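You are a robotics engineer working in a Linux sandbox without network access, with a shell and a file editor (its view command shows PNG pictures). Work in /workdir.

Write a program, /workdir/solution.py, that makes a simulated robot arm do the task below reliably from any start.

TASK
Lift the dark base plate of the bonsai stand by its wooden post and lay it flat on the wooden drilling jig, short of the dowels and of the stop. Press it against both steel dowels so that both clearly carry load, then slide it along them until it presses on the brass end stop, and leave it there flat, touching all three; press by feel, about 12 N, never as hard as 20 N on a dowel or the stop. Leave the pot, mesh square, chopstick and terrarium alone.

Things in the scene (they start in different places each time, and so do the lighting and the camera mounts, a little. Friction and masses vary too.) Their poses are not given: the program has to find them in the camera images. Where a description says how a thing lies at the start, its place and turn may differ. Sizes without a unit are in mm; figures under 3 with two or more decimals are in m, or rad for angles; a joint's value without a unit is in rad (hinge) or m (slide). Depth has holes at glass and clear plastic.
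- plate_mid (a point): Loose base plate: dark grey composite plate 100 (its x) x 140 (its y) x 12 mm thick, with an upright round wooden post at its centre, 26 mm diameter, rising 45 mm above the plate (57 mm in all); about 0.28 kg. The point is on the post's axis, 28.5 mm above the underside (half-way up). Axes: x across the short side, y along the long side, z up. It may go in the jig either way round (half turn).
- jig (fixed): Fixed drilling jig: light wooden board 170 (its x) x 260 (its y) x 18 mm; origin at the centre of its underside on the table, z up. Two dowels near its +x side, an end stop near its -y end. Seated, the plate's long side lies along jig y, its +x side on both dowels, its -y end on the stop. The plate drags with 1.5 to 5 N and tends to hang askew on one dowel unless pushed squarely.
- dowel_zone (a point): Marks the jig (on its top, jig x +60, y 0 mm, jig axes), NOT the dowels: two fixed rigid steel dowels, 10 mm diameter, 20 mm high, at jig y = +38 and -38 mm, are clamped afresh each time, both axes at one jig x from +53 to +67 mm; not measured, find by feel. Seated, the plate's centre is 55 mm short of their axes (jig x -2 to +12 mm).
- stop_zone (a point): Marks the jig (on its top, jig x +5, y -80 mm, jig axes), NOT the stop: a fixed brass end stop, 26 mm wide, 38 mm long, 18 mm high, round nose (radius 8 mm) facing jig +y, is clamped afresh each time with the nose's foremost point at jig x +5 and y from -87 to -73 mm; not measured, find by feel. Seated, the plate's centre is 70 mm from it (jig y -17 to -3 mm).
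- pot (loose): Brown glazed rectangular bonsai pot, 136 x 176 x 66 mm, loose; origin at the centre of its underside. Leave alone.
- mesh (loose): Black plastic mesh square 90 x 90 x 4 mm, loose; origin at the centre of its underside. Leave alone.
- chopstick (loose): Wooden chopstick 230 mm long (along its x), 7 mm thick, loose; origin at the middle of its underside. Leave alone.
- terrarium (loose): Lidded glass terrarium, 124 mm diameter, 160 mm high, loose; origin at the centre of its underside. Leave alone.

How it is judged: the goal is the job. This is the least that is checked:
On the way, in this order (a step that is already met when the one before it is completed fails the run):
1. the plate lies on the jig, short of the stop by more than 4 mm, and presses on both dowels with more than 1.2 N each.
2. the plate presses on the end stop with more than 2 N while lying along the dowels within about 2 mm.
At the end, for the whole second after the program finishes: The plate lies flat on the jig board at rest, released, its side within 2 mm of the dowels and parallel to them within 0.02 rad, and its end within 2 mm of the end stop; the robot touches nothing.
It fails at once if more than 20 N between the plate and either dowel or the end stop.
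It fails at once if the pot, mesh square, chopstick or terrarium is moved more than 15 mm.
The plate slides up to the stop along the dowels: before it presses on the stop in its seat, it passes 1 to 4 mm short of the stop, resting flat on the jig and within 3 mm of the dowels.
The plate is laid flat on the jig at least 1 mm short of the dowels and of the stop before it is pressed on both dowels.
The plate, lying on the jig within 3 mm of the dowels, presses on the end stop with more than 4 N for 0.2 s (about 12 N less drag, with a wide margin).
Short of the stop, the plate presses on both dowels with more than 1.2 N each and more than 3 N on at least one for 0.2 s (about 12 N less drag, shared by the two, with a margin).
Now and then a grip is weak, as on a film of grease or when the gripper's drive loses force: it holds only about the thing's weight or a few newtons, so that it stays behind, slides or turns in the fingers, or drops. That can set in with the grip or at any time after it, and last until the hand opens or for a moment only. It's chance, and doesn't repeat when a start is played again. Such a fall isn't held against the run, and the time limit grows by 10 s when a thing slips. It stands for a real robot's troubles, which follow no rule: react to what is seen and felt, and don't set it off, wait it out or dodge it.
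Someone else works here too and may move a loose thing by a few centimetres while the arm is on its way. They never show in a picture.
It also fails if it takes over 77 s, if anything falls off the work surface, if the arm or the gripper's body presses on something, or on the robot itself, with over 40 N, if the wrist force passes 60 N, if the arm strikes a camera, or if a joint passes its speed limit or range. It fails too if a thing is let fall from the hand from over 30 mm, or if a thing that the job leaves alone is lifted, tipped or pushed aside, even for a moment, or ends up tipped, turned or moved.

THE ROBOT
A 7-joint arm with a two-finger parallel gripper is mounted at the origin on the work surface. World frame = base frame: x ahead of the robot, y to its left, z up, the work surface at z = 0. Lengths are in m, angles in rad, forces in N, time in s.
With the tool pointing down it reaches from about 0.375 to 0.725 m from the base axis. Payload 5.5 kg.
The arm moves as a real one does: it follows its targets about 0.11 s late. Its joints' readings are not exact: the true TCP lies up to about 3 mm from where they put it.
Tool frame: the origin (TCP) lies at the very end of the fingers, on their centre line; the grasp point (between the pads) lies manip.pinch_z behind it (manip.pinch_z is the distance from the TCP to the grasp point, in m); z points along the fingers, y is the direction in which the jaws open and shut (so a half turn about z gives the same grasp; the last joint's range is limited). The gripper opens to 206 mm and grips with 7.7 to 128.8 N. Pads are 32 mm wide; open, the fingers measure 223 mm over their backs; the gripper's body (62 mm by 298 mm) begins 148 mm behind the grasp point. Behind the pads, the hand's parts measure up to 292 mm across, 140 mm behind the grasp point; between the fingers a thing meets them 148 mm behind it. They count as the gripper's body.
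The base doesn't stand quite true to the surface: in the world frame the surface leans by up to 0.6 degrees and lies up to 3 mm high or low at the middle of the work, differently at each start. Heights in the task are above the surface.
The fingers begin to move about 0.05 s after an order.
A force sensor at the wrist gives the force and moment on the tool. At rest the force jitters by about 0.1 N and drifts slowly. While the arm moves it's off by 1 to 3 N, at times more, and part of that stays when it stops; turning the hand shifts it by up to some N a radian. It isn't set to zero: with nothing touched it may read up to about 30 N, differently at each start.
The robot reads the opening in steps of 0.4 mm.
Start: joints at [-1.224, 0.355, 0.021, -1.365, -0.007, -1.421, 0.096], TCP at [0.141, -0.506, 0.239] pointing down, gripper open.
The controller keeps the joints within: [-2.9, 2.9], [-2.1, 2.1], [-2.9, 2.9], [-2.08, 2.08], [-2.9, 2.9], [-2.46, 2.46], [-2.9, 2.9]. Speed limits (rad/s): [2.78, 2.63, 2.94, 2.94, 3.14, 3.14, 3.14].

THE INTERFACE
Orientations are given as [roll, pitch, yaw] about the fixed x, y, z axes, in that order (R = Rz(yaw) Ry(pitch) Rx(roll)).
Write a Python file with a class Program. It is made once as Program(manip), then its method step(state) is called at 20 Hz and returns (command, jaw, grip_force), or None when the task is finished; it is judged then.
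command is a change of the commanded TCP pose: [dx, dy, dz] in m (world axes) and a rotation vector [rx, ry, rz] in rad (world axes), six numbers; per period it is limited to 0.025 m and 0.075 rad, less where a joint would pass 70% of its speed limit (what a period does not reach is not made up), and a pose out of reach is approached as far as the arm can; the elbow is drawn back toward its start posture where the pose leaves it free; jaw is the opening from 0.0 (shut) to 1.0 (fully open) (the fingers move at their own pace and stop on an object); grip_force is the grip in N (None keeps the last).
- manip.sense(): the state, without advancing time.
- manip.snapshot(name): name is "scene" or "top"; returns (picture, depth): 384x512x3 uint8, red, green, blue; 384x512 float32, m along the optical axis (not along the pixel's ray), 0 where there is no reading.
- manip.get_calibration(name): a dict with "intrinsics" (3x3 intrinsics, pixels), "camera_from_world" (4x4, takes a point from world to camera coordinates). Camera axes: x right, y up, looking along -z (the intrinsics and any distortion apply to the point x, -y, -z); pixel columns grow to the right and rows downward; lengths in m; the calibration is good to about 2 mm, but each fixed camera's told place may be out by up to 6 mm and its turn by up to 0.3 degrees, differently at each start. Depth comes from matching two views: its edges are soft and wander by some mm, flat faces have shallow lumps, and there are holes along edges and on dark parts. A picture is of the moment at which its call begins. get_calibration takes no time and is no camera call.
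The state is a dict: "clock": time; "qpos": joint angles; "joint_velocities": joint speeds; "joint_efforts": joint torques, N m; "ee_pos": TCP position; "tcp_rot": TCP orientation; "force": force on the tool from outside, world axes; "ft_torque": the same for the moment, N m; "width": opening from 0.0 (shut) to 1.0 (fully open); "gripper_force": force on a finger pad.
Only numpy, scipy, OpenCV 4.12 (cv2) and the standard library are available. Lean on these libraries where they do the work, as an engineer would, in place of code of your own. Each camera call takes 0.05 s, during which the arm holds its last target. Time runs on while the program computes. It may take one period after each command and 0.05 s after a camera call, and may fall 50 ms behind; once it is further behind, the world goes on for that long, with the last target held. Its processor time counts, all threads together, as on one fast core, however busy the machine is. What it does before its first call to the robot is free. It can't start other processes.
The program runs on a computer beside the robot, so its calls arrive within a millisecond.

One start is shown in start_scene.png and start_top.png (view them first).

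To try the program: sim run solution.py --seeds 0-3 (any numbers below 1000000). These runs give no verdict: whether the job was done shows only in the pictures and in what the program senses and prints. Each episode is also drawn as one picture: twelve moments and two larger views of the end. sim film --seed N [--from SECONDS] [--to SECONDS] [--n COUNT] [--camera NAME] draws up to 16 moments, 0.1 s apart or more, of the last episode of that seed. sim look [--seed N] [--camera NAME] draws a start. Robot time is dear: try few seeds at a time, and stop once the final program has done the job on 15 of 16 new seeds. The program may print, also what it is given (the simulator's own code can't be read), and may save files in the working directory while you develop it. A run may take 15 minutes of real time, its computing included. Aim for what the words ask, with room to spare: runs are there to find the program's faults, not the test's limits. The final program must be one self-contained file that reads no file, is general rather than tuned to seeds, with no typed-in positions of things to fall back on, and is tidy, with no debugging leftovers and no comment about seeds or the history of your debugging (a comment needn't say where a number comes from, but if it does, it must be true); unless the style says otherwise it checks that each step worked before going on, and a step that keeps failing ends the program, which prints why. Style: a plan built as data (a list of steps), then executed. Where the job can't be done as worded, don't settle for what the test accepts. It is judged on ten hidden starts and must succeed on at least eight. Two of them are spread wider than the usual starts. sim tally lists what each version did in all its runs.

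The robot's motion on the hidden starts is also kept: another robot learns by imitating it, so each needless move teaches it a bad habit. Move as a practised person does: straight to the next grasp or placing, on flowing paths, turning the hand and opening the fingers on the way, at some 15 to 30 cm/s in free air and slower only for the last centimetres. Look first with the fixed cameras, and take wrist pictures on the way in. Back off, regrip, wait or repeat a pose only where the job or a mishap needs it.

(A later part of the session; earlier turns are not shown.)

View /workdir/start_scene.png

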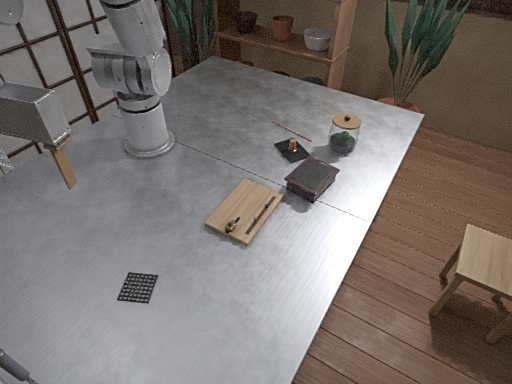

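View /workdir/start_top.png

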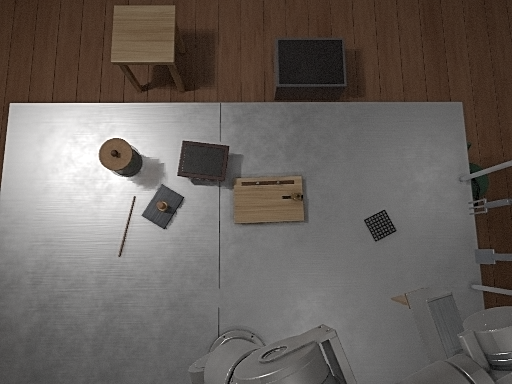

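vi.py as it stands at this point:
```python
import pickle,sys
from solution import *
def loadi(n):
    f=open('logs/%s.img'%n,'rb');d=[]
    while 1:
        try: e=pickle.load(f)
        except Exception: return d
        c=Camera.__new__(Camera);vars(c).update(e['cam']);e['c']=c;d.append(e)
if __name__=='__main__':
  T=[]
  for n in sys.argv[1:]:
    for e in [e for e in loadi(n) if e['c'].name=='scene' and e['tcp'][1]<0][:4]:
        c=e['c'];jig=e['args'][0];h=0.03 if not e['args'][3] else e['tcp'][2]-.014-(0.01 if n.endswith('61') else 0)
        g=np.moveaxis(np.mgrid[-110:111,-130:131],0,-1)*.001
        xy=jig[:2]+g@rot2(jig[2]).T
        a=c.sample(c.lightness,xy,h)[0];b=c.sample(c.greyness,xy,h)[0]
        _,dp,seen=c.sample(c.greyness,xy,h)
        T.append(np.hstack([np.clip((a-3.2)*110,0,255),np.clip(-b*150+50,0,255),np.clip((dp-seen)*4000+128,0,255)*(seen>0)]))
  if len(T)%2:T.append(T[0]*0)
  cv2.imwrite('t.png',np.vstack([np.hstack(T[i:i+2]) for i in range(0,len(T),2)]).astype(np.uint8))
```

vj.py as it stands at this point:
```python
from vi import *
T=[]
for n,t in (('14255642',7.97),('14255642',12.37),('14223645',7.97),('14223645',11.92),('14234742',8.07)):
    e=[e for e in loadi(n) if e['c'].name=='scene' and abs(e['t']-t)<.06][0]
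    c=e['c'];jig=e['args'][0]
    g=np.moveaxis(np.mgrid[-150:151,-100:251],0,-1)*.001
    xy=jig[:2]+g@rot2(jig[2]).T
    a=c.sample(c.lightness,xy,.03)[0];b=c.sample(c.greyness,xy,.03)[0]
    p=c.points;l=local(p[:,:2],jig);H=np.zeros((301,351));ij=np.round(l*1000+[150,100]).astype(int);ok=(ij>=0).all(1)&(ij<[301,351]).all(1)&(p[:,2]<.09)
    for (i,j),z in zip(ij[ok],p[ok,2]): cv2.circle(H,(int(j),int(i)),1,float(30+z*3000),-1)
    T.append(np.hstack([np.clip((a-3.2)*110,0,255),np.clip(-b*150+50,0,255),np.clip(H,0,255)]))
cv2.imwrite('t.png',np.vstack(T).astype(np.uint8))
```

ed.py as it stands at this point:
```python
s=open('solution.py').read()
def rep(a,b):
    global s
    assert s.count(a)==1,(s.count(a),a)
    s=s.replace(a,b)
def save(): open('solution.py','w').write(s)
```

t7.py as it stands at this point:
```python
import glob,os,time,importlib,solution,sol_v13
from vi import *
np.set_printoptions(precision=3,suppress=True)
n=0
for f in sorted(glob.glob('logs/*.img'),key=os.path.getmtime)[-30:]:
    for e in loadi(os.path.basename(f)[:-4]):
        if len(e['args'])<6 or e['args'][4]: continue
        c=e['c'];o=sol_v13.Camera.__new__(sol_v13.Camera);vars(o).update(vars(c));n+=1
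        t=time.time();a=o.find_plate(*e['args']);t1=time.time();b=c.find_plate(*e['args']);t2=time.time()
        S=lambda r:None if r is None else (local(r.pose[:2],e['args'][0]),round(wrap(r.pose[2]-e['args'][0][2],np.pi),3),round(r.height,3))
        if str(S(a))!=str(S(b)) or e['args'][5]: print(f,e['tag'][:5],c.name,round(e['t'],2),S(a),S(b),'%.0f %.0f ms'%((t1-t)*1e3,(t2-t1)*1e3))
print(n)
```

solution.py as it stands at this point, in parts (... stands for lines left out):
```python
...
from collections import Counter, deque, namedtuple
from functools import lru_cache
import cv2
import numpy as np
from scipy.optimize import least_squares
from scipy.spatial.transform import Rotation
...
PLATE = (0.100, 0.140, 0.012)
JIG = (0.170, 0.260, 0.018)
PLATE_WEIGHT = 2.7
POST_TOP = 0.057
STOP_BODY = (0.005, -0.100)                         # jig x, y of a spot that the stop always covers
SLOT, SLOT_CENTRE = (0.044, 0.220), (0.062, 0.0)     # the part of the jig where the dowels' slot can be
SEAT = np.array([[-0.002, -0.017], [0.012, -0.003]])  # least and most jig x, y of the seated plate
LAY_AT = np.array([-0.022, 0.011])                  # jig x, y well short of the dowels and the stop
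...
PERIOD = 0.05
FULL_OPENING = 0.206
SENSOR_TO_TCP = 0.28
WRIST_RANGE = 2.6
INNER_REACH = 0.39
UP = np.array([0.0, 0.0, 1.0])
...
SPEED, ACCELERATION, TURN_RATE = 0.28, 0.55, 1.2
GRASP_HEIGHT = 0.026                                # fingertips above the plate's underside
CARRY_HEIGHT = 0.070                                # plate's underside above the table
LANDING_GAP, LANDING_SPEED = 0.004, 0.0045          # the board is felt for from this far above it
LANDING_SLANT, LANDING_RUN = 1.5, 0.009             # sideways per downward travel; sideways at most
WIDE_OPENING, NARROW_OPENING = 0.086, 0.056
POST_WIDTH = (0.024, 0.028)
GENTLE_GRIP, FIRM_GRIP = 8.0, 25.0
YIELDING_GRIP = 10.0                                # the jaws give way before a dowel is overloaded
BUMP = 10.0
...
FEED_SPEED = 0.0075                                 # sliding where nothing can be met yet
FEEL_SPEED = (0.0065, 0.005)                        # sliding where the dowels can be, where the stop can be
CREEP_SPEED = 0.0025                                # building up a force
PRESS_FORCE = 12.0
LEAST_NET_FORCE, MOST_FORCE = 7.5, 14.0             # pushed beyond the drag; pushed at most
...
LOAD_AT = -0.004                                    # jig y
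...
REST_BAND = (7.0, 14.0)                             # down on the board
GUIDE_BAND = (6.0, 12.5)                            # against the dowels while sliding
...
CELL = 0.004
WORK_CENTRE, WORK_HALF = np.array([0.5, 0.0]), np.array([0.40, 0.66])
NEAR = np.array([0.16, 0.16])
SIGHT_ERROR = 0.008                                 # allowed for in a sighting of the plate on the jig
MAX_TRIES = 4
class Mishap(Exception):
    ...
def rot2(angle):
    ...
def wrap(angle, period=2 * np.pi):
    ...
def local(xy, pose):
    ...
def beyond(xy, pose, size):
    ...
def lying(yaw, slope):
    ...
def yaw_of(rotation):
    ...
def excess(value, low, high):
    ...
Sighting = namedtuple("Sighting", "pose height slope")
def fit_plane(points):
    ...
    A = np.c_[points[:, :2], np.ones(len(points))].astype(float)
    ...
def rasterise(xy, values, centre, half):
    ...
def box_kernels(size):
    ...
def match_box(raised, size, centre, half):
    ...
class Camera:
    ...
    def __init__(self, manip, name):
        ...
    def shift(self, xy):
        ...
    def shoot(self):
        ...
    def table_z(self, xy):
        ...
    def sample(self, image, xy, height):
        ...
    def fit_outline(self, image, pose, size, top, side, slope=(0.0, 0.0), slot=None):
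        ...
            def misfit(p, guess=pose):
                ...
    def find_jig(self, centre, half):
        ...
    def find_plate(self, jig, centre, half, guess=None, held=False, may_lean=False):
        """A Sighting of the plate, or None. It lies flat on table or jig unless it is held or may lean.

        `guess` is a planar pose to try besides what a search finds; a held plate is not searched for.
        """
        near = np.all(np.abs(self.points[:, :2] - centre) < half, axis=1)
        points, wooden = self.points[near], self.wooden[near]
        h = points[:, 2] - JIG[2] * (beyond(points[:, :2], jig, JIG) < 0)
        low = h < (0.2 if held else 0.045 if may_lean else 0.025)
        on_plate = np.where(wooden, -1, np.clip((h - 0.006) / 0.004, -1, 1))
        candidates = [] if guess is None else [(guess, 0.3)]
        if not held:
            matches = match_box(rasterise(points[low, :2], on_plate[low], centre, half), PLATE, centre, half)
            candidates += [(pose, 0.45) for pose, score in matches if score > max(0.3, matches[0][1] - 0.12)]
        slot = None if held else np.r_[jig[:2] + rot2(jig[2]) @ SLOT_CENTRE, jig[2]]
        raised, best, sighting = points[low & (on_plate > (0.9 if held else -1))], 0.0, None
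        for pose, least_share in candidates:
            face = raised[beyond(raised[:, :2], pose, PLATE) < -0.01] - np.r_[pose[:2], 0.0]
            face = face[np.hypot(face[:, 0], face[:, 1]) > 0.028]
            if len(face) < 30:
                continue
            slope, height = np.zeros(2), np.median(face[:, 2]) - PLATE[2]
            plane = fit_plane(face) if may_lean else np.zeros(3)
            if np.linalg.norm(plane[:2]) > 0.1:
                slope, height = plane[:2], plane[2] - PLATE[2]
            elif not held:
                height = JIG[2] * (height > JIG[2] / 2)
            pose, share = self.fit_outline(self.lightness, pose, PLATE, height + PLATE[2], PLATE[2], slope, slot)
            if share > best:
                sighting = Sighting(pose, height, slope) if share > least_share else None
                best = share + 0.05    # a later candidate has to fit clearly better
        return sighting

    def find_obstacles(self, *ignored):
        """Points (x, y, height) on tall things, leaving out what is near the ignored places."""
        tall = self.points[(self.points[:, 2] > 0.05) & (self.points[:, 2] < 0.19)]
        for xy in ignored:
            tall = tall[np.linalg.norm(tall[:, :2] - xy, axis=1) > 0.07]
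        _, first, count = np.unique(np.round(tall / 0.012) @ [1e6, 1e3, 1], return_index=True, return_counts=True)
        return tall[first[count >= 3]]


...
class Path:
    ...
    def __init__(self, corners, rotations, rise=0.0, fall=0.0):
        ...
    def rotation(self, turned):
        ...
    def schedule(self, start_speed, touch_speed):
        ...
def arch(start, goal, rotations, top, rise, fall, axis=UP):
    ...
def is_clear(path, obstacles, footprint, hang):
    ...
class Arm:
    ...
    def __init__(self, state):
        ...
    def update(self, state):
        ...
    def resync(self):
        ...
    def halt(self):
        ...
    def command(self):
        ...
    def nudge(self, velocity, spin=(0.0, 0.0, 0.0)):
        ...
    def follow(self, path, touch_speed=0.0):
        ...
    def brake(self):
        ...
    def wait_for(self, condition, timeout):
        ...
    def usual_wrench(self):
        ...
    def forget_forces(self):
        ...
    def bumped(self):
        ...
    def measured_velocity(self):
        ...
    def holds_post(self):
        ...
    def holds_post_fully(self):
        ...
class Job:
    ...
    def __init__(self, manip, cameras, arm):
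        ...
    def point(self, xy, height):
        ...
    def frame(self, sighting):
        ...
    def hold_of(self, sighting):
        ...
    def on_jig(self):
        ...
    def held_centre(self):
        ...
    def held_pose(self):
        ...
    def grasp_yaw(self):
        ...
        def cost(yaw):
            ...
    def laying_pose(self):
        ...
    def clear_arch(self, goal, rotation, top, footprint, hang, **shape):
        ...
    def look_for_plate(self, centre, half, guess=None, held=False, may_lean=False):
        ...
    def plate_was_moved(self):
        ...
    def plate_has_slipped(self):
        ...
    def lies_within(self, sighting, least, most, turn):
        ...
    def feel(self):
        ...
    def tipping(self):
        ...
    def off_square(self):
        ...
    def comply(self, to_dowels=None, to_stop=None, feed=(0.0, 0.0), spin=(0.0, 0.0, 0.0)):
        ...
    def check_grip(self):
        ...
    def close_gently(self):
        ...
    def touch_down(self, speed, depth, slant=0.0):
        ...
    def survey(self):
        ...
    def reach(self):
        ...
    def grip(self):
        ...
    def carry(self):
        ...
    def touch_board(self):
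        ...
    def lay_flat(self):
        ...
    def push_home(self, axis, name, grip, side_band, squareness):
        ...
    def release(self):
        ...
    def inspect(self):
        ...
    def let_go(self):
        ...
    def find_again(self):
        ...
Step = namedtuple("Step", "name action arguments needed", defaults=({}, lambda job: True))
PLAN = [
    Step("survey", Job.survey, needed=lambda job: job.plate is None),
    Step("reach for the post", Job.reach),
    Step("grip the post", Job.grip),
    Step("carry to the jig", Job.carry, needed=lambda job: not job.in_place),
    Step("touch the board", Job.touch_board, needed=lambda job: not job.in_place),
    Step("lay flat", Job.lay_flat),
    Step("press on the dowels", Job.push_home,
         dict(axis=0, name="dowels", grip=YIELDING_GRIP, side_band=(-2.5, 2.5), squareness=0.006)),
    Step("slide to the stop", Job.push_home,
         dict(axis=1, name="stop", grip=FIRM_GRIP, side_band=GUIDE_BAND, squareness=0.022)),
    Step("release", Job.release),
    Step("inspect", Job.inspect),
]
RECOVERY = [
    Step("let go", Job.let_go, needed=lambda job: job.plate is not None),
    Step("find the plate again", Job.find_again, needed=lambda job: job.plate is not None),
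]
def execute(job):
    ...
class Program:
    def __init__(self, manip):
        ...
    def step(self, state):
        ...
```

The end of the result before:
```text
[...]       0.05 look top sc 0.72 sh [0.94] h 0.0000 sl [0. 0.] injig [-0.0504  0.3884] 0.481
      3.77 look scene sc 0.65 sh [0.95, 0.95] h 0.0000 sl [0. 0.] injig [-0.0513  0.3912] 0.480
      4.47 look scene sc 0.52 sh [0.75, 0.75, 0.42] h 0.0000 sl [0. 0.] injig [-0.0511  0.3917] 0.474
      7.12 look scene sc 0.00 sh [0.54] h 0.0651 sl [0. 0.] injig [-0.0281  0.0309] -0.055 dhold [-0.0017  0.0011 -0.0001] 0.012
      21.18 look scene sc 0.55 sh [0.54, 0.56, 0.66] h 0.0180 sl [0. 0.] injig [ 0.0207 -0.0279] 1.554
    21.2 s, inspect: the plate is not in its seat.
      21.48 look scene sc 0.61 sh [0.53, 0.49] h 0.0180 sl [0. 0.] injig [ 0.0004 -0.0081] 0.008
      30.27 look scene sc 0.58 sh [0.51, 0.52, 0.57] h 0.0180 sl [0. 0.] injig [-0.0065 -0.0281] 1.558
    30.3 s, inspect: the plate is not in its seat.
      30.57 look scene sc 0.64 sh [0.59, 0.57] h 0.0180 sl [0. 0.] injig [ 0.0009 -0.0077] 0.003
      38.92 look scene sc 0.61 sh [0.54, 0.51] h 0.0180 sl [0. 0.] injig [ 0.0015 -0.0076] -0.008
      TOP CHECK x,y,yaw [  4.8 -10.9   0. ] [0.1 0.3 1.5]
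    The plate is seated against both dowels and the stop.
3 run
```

```bash
cd /workdir && cat > t8.py <<'EOF'
import glob,os,time,solution
from vi import *
np.set_printoptions(precision=3,suppress=True,linewidth=200)
fo=Camera.fit_outline;L=[]
def f2(s,im,pose,size,top,*a):
    r=fo(s,im,pose,size,top,*a);p=s.points;jig=J
    ins=(beyond(p[:,:2],r[0],PLATE)<-0.006)&(np.abs(p[:,2]-top)<0.02);d=np.linalg.norm(p[:,:2]-r[0][:2],axis=1)
    ins&=d>0.03
    post=p[(d<0.05)&(p[:,2]>top+0.018)&(p[:,2]<top+0.05)&s.wooden]
    L.append('  [%s %.2f sh %.2f wood %.2f lvl %.2f post %d/%d]'%(local(r[0][:2],jig),wrap(r[0][2]-jig[2],np.pi),r[1],s.wooden[ins].mean(),(np.abs(p[ins,2]-top)<0.005).mean(),(np.linalg.norm(post[:,:2]-r[0][:2],axis=1)<0.019).sum(),len(post)));return r
Camera.fit_outline=f2
mb=solution.match_box
def m2(*a):
    r=mb(*a);L.append('sc %.2f %.2f'%(r[0][1],r[1][1]));return r
solution.match_box=m2
for f in sorted(glob.glob('logs/*.img'),key=os.path.getmtime)[-30:]:
    for e in loadi(os.path.basename(f)[:-4]):
        if len(e['args'])<6 or e['args'][4]: continue
        L.clear();J=e['args'][0];e['c'].find_plate(*e['args'])
        if len(L)>2+(e['args'][3] is not None): print(f[5:13],e['tag'][:5],e['c'].name,round(e['t'],2),*L)
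EOF
python3 t8.py; sed -i "s/for n,t in .*/for n,t in (('14069504',21.18),('14069504',21.48),('14069504',30.27),('14255642',12.37)):/" vj.py; python3 vj.py
```

View /workdir/t.png

```text
55014358 reach scene 4.34 sc 0.45 0.42   [[-0.146  0.368] -0.25 sh 0.68 wood 0.10 lvl 0.90 post 35/56]   [[-0.146  0.368] -0.26 sh 0.70 wood 0.10 lvl 0.90 post 35/56]   [[-0.171  0.355] 1.30 sh 0.42 wood 0.14 lvl 0.58 post 1/38]
55014358 find  scene 7.34 sc 0.44 0.37   [[-0.029  0.046] -0.01 sh 0.65 wood 0.12 lvl 0.79 post 5/14]   [[-0.051  0.041] 1.55 sh 0.47 wood 0.13 lvl 0.76 post 0/11]   [[-0.029  0.06 ] -0.00 sh 0.88 wood 0.00 lvl 0.93 post 2/15]
54711761 reach scene 4.82 sc 0.53 0.42   [[-0.1    0.456] 0.75 sh 0.61 wood 0.00 lvl 0.82 post 32/34]   [[-0.1    0.456] 0.75 sh 0.62 wood 0.00 lvl 0.82 post 32/34]   [[-0.084  0.457] -0.57 sh 0.26 wood 0.00 lvl 0.59 post 19/34]
54708472 reach scene 4.62 sc 0.48 0.39   [[-0.062  0.52 ] -0.94 sh 0.82 wood 0.01 lvl 0.87 post 9/31]   [[-0.062  0.52 ] -0.94 sh 0.80 wood 0.01 lvl 0.87 post 9/31]   [[-0.052  0.537] 0.59 sh 0.34 wood 0.03 lvl 0.70 post 7/18]
54708472 find  scene 8.07 sc 0.42 0.42   [[-0.028  0.034] -0.02 sh 0.42 wood 0.58 lvl 0.45 post 1/45]   [[-0.047  0.117] 1.49 sh 0.30 wood 0.13 lvl 0.75 post 0/19]   [[-0.027  0.076] -0.02 sh 0.80 wood 0.01 lvl 0.94 post 47/52]
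54708472 find  scene 11.17 sc 0.39 0.33   [[-0.029  0.033] -0.03 sh 0.39 wood 0.60 lvl 0.41 post 2/79]   [[-0.028  0.076] -0.02 sh 0.61 wood 0.03 lvl 0.87 post 26/50]   [[-0.048  0.057] 1.55 sh 0.54 wood 0.21 lvl 0.78 post 0/48]
55020162 reach scene 3.23 sc 0.55 0.44   [[-0.185  0.203] -0.39 sh 0.44 wood 0.08 lvl 0.65 post 1/42]   [[-0.197  0.173] -0.41 sh 0.86 wood 0.00 lvl 0.92 post 41/42]   [[-0.223  0.166] 1.14 sh 0.54 wood 0.13 lvl 0.70 post 2/42]
55020162 reach scene 4.03 sc 0.49 0.43   [[-0.197  0.174] -0.40 sh 0.79 wood 0.00 lvl 0.89 post 25/40]   [[-0.197  0.174] -0.40 sh 0.81 wood 0.00 lvl 0.89 post 25/40]   [[-0.223  0.166] 1.16 sh 0.45 wood 0.06 lvl 0.65 post 2/30]
55020162 find  scene 6.42 sc 0.45 0.42   [[-0.062  0.056] -0.25 sh 0.21 wood 0.69 lvl 0.19 post 1/7]   [[-0.129  0.061] 1.55 sh 0.40 wood 0.13 lvl 0.15 post 6/36]   [[-0.109  0.078] -0.04 sh 0.47 wood 0.06 lvl 0.34 post 25/27]
85927306 reach scene 4.0 sc 0.51 0.41   [[-0.197  0.174] -0.40 sh 0.78 wood 0.00 lvl 0.87 post 29/47]   [[-0.197  0.174] -0.41 sh 0.80 wood 0.00 lvl 0.87 post 29/47]   [[-0.223  0.166] 1.14 sh 0.50 wood 0.05 lvl 0.61 post 1/35]
85887020 reach scene 4.07 sc 0.57 0.47   [[-0.079  0.606] -0.58 sh 0.84 wood 0.00 lvl 0.87 post 0/0]   [[-0.079  0.606] -0.58 sh 0.84 wood 0.00 lvl 0.87 post 0/0]   [[-0.107  0.602] 0.98 sh 0.47 wood 0.00 lvl 0.70 post 0/0]
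85887020 reach scene 4.82 sc 0.50 0.50   [[-0.079  0.606] -0.56 sh 0.78 wood 0.00 lvl 0.90 post 0/0]   [[-0.079  0.606] -0.56 sh 0.76 wood 0.00 lvl 0.90 post 0/0]   [[-0.107  0.602] 0.99 sh 0.47 wood 0.00 lvl 0.65 post 0/0]
85924326 reach scene 4.8 sc 0.53 0.43   [[-0.099  0.457] 0.74 sh 0.56 wood 0.00 lvl 0.88 post 29/32]   [[-0.1    0.457] 0.74 sh 0.55 wood 0.00 lvl 0.88 post 29/32]   [[-0.074  0.457] -0.71 sh 0.38 wood 0.03 lvl 0.60 post 0/32]
44671436 reach scene 4.82 sc 0.53 0.42   [[-0.1    0.456] 0.75 sh 0.61 wood 0.00 lvl 0.82 post 32/34]   [[-0.1    0.456] 0.75 sh 0.62 wood 0.00 lvl 0.82 post 32/34]   [[-0.084  0.457] -0.57 sh 0.26 wood 0.00 lvl 0.59 post 19/34]
45126446 reach scene 4.02 sc 0.53 0.41   [[0.112 0.562] 1.45 sh 0.68 wood 0.00 lvl 0.94 post 29/34]   [[0.112 0.562] 1.45 sh 0.68 wood 0.00 lvl 0.94 post 29/34]   [[0.089 0.583] -0.52 sh 0.29 wood 0.12 lvl 0.72 post 4/34]
91499102 reach scene 4.02 sc 0.53 0.41   [[0.112 0.562] 1.45 sh 0.68 wood 0.00 lvl 0.94 post 29/34]   [[0.112 0.562] 1.45 sh 0.68 wood 0.00 lvl 0.94 post 29/34]   [[0.089 0.583] -0.52 sh 0.29 wood 0.12 lvl 0.72 post 4/34]
14255642 reach scene 3.92 sc 0.49 0.38   [[-0.201  0.485] -0.49 sh 0.50 wood 0.00 lvl 0.79 post 2/3]   [[-0.201  0.485] -0.49 sh 0.51 wood 0.00 lvl 0.79 post 2/3]   [[-0.229  0.48 ] 1.07 sh 0.46 wood 0.09 lvl 0.57 post 0/3]
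14255642 reach scene 4.62 sc 0.48 0.38   [[-0.202  0.486] -0.49 sh 0.41 wood 0.00 lvl 0.87 post 4/13]   [[-0.202  0.486] -0.49 sh 0.38 wood 0.00 lvl 0.87 post 4/13]   [[-0.228  0.481] 1.03 sh 0.45 wood 0.05 lvl 0.54 post 0/8]
14255642 find  scene 7.97 sc 0.47 0.38   [[-0.069  0.081] 1.49 sh 0.46 wood 0.07 lvl 0.82 post 0/8]   [[-0.048  0.097] -0.05 sh 0.71 wood 0.00 lvl 0.94 post 4/8]
14255642 find  scene 12.37 sc 0.45 0.44   [[-0.064  0.07 ] 1.56 sh 0.45 wood 0.07 lvl 0.81 post 0/13]   [[-0.045  0.112] 0.02 sh 0.33 wood 0.07 lvl 0.76 post 0/13]
14255642 reach scene 17.36 sc 0.46 0.37   [[-0.043  0.087] -0.00 sh 0.93 wood 0.00 lvl 0.95 post 28/28]   [[-0.064  0.07 ] 1.55 sh 0.45 wood 0.08 lvl 0.85 post 0/28]   [[-0.043  0.087] -0.01 sh 0.89 wood 0.00 lvl 0.94 post 28/28]
14223645 reach scene 4.12 sc 0.47 0.37   [[-0.041  0.414] 0.05 sh 0.51 wood 0.00 lvl 0.93 post 23/23]   [[-0.042  0.414] 0.04 sh 0.51 wood 0.00 lvl 0.93 post 23/23]   [[-0.045  0.413] -0.99 sh 0.19 wood 0.00 lvl 0.74 post 23/23]
14223645 reach scene 4.82 sc 0.41 0.34   [[-0.042  0.416] 0.07 sh 0.45 wood 0.00 lvl 0.81 post 16/16]   [[-0.042  0.416] 0.07 sh 0.46 wood 0.00 lvl 0.81 post 16/16]   [[-0.032  0.399] -1.51 sh 0.21 wood 0.00 lvl 0.63 post 13/16]
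14223645 find  scene 7.97 sc 0.48 0.43   [[-0.047  0.043] -1.57 sh 0.50 wood 0.10 lvl 0.85 post 0/46]   [[-0.025  0.062] 0.00 sh 0.90 wood 0.00 lvl 0.97 post 45/46]
14223645 find  scene 11.92 sc 0.48 0.44   [[-0.021  0.056] 0.02 sh 0.74 wood 0.00 lvl 0.89 post 46/48]   [[-0.041  0.038] -1.57 sh 0.50 wood 0.11 lvl 0.82 post 0/48]
14234742 reach scene 4.87 sc 0.47 0.41   [[-0.018  0.543] 0.62 sh 0.68 wood 0.02 lvl 0.86 post 35/40]   [[-0.018  0.543] 0.62 sh 0.66 wood 0.02 lvl 0.86 post 35/40]   [[0.007 0.538] -0.93 sh 0.45 wood 0.02 lvl 0.54 post 6/35]
14234742 find  scene 8.07 sc 0.52 0.43   [[-0.013  0.175] 0.14 sh 0.68 wood 0.00 lvl 0.43 post 33/39]   [[-0.038  0.156] -1.50 sh 0.25 wood 0.18 lvl 0.55 post 3/39]
14069504 reach scene 4.47 sc 0.52 0.45   [[-0.051  0.392] 0.47 sh 0.75 wood 0.00 lvl 0.86 post 0/0]   [[-0.051  0.392] 0.47 sh 0.75 wood 0.00 lvl 0.86 post 0/0]   [[-0.024  0.385] -1.07 sh 0.42 wood 0.00 lvl 0.55 post 0/0]
14069504 inspe scene 21.18 sc 0.55 0.48   [[ 0.001 -0.008] -0.01 sh 0.54 wood 0.00 lvl 0.93 post 0/0]   [[ 0.001 -0.008] -0.00 sh 0.56 wood 0.00 lvl 0.93 post 0/0]   [[ 0.021 -0.028] 1.55 sh 0.66 wood 0.02 lvl 0.61 post 0/0]
14069504 inspe scene 30.27 sc 0.58 0.48   [[ 0.001 -0.008] -0.00 sh 0.51 wood 0.00 lvl 0.93 post 0/0]   [[ 0.001 -0.008] -0.01 sh 0.52 wood 0.00 lvl 0.93 post 0/0]   [[-0.007 -0.028] 1.56 sh 0.57 wood 0.00 lvl 0.74 post 0/0]
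```

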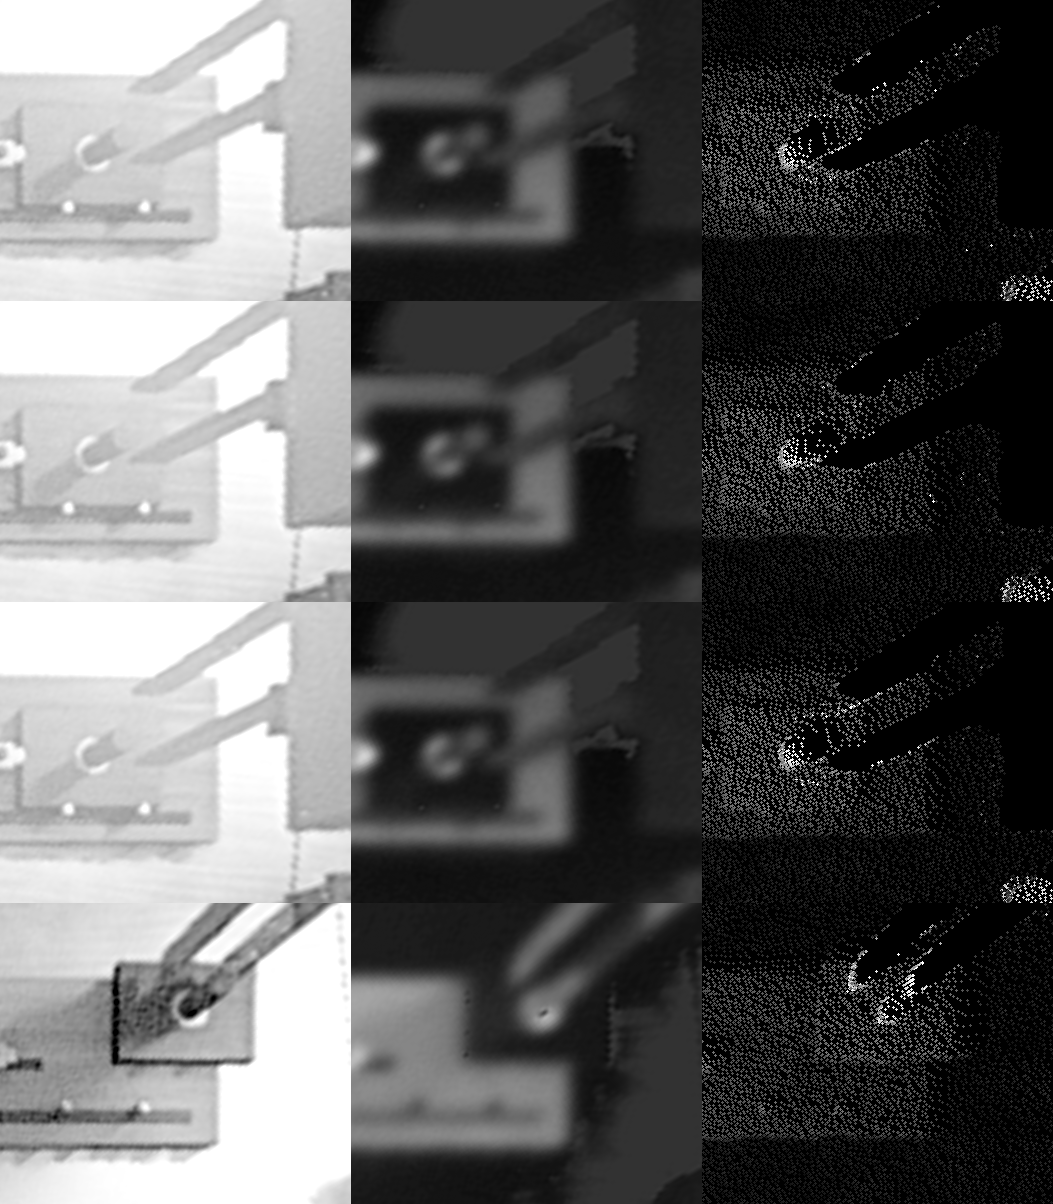

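```bash
cd /workdir && cat > e.py <<'EOF'
from ed import *
i=s.index("        raised, best, sighting = points[low");j=s.index("    def find_obstacles")
rep(s[i:j],'''        raised, best, sighting = points[low & (on_plate > (0.9 if held else -1))], 0.0, None

        def face_of(pose):
            face = raised[beyond(raised[:, :2], pose, PLATE) < -0.008] - np.r_[pose[:2], 0.0]
            return face[np.hypot(face[:, 0], face[:, 1]) > 0.028]

        for pose, least_share in candidates:
            face = face_of(pose)
            if len(face) < 30:
                continue
            slope, height = np.zeros(2), np.median(face[:, 2]) - PLATE[2]
            plane = fit_plane(face) if may_lean else np.zeros(3)
            if np.linalg.norm(plane[:2]) > 0.1:
                slope, height = plane[:2], plane[2] - PLATE[2]
            elif not held:
                height = JIG[2] * (height > JIG[2] / 2)
            pose, share = self.fit_outline(self.lightness, pose, PLATE, height + PLATE[2], PLATE[2], slope, slot)
            face, seen = face_of(pose), beyond(points[low, :2], pose, PLATE) < -0.008
            level = np.sum(np.abs(face[:, 2] - face[:, :2] @ slope - height - PLATE[2]) < 0.005) / max(seen.sum(), 1)
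            if share + 2 * level > best:
                sighting = Sighting(pose, height, slope) if share > least_share else None
                best = share + 2 * level + 0.08    # a later candidate has to fit clearly better
        return sighting

''')
save()
EOF
python3 e.py; sed -i 's/ or e\[.args.\]\[4\]: continue/: continue/; s/\[-30:\]/[-40:]/' t7.py; python3 t7.py
```

```text
logs/55014358.img find  scene 7.34 (array([-0.029,  0.046]), np.float64(-0.007), np.float64(0.018)) (array([-0.029,  0.06 ]), np.float64(-0.0), np.float64(0.018)) 44 51 ms
logs/55014358.img carry scene 10.29 (array([-0.021,  0.031]), np.float64(0.003), np.float64(0.068)) (array([-0.021,  0.03 ]), np.float64(0.003), np.float64(0.068)) 6 6 ms
logs/54711761.img find  scene 8.22 (array([-0.02 ,  0.027]), np.float64(-0.001), np.float64(0.018)) (array([-0.02 ,  0.027]), np.float64(-0.001), np.float64(0.018)) 45 46 ms
logs/54708472.img find  scene 8.07 (array([-0.028,  0.034]), np.float64(-0.024), np.float64(0.018)) (array([-0.027,  0.076]), np.float64(-0.022), np.float64(0.018)) 47 54 ms
logs/54708472.img find  scene 11.17 (array([-0.028,  0.076]), np.float64(-0.018), np.float64(0.018)) (array([-0.028,  0.076]), np.float64(-0.018), np.float64(0.018)) 47 52 ms
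logs/54708472.img carry scene 13.72 (array([-0.024,  0.019]), np.float64(0.034), np.float64(0.069)) (array([-0.024,  0.019]), np.float64(0.034), np.float64(0.068)) 6 6 ms
logs/55020162.img find  scene 6.42 None (array([-0.109,  0.078]), np.float64(-0.048), np.float64(0.015)) 46 54 ms
logs/55020162.img find  top 6.42 None None 42 43 ms
logs/55020162.img find  scene 9.07 (array([-0.112,  0.077]), np.float64(-0.005), np.float64(0.012)) (array([-0.112,  0.077]), np.float64(-0.008), np.float64(0.012)) 121 124 ms
logs/55020162.img carry scene 13.47 (array([-0.019,  0.02 ]), np.float64(0.002), np.float64(0.068)) (array([-0.019,  0.02 ]), np.float64(0.001), np.float64(0.068)) 6 6 ms
logs/85927306.img carry scene 6.15 (array([-0.032,  0.029]), np.float64(-0.01), np.float64(0.066)) (array([-0.033,  0.029]), np.float64(-0.01), np.float64(0.066)) 6 7 ms
logs/85887020.img carry scene 8.27 (array([-0.022,  0.032]), np.float64(-0.017), np.float64(0.061)) (array([-0.022,  0.032]), np.float64(-0.014), np.float64(0.061)) 6 6 ms
logs/44671436.img carry scene 7.72 (array([-0.023,  0.034]), np.float64(0.025), np.float64(0.066)) (array([-0.023,  0.034]), np.float64(0.026), np.float64(0.066)) 6 7 ms
logs/91499102.img find  scene 6.52 (array([0.113, 0.567]), np.float64(1.456), np.float64(0.0)) (array([0.113, 0.567]), np.float64(1.456), np.float64(0.0)) 42 42 ms
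logs/14255642.img find  scene 7.97 (array([-0.069,  0.081]), np.float64(1.494), np.float64(0.018)) (array([-0.048,  0.097]), np.float64(-0.05), np.float64(0.018)) 42 49 ms
logs/14255642.img find  scene 12.37 None None 42 47 ms
logs/14255642.img find  top 12.37 None None 36 36 ms
logs/14255642.img find  scene 15.12 None None 120 125 ms
logs/14255642.img find  top 15.12 (array([-0.043,  0.087]), np.float64(-0.018), np.float64(0.018)) (array([-0.043,  0.087]), np.float64(-0.018), np.float64(0.018)) 122 129 ms
logs/14223645.img find  scene 7.97 (array([-0.047,  0.043]), np.float64(-1.569), np.float64(0.018)) (array([-0.025,  0.062]), np.float64(0.002), np.float64(0.018)) 42 48 ms
logs/14223645.img find  scene 11.92 (array([-0.021,  0.056]), np.float64(0.023), np.float64(0.018)) (array([-0.021,  0.056]), np.float64(0.023), np.float64(0.018)) 42 47 ms
logs/14223645.img carry scene 16.02 (array([-0.02 ,  0.023]), np.float64(0.036), np.float64(0.071)) (array([-0.02 ,  0.023]), np.float64(0.035), np.float64(0.071)) 6 6 ms
logs/14234742.img find  scene 8.07 (array([-0.013,  0.175]), np.float64(0.136), np.float64(0.013)) (array([-0.014,  0.175]), np.float64(0.137), np.float64(0.013)) 43 50 ms
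logs/14234742.img carry scene 11.12 (array([-0.013,  0.024]), np.float64(-0.014), np.float64(0.063)) (array([-0.013,  0.024]), np.float64(-0.015), np.float64(0.063)) 6 6 ms
logs/14008137.img carry scene 6.58 (array([-0.024,  0.037]), np.float64(0.099), np.float64(0.064)) (array([-0.024,  0.037]), np.float64(0.104), np.float64(0.064)) 6 6 ms
logs/14062507.img carry scene 7.47 (array([-0.024,  0.024]), np.float64(0.061), np.float64(0.066)) (array([-0.024,  0.024]), np.float64(0.06), np.float64(0.065)) 6 6 ms
logs/14069504.img carry scene 7.12 (array([-0.028,  0.031]), np.float64(-0.055), np.float64(0.065)) (array([-0.028,  0.031]), np.float64(-0.051), np.float64(0.065)) 6 6 ms
logs/14069504.img find  scene 21.48 (array([ 0.   , -0.008]), np.float64(0.008), np.float64(0.018)) (array([ 0.   , -0.008]), np.float64(0.008), np.float64(0.018)) 44 46 ms
logs/14069504.img find  scene 30.57 (array([ 0.001, -0.008]), np.float64(0.003), np.float64(0.018)) (array([ 0.001, -0.008]), np.float64(0.003), np.float64(0.018)) 45 47 ms
115
```

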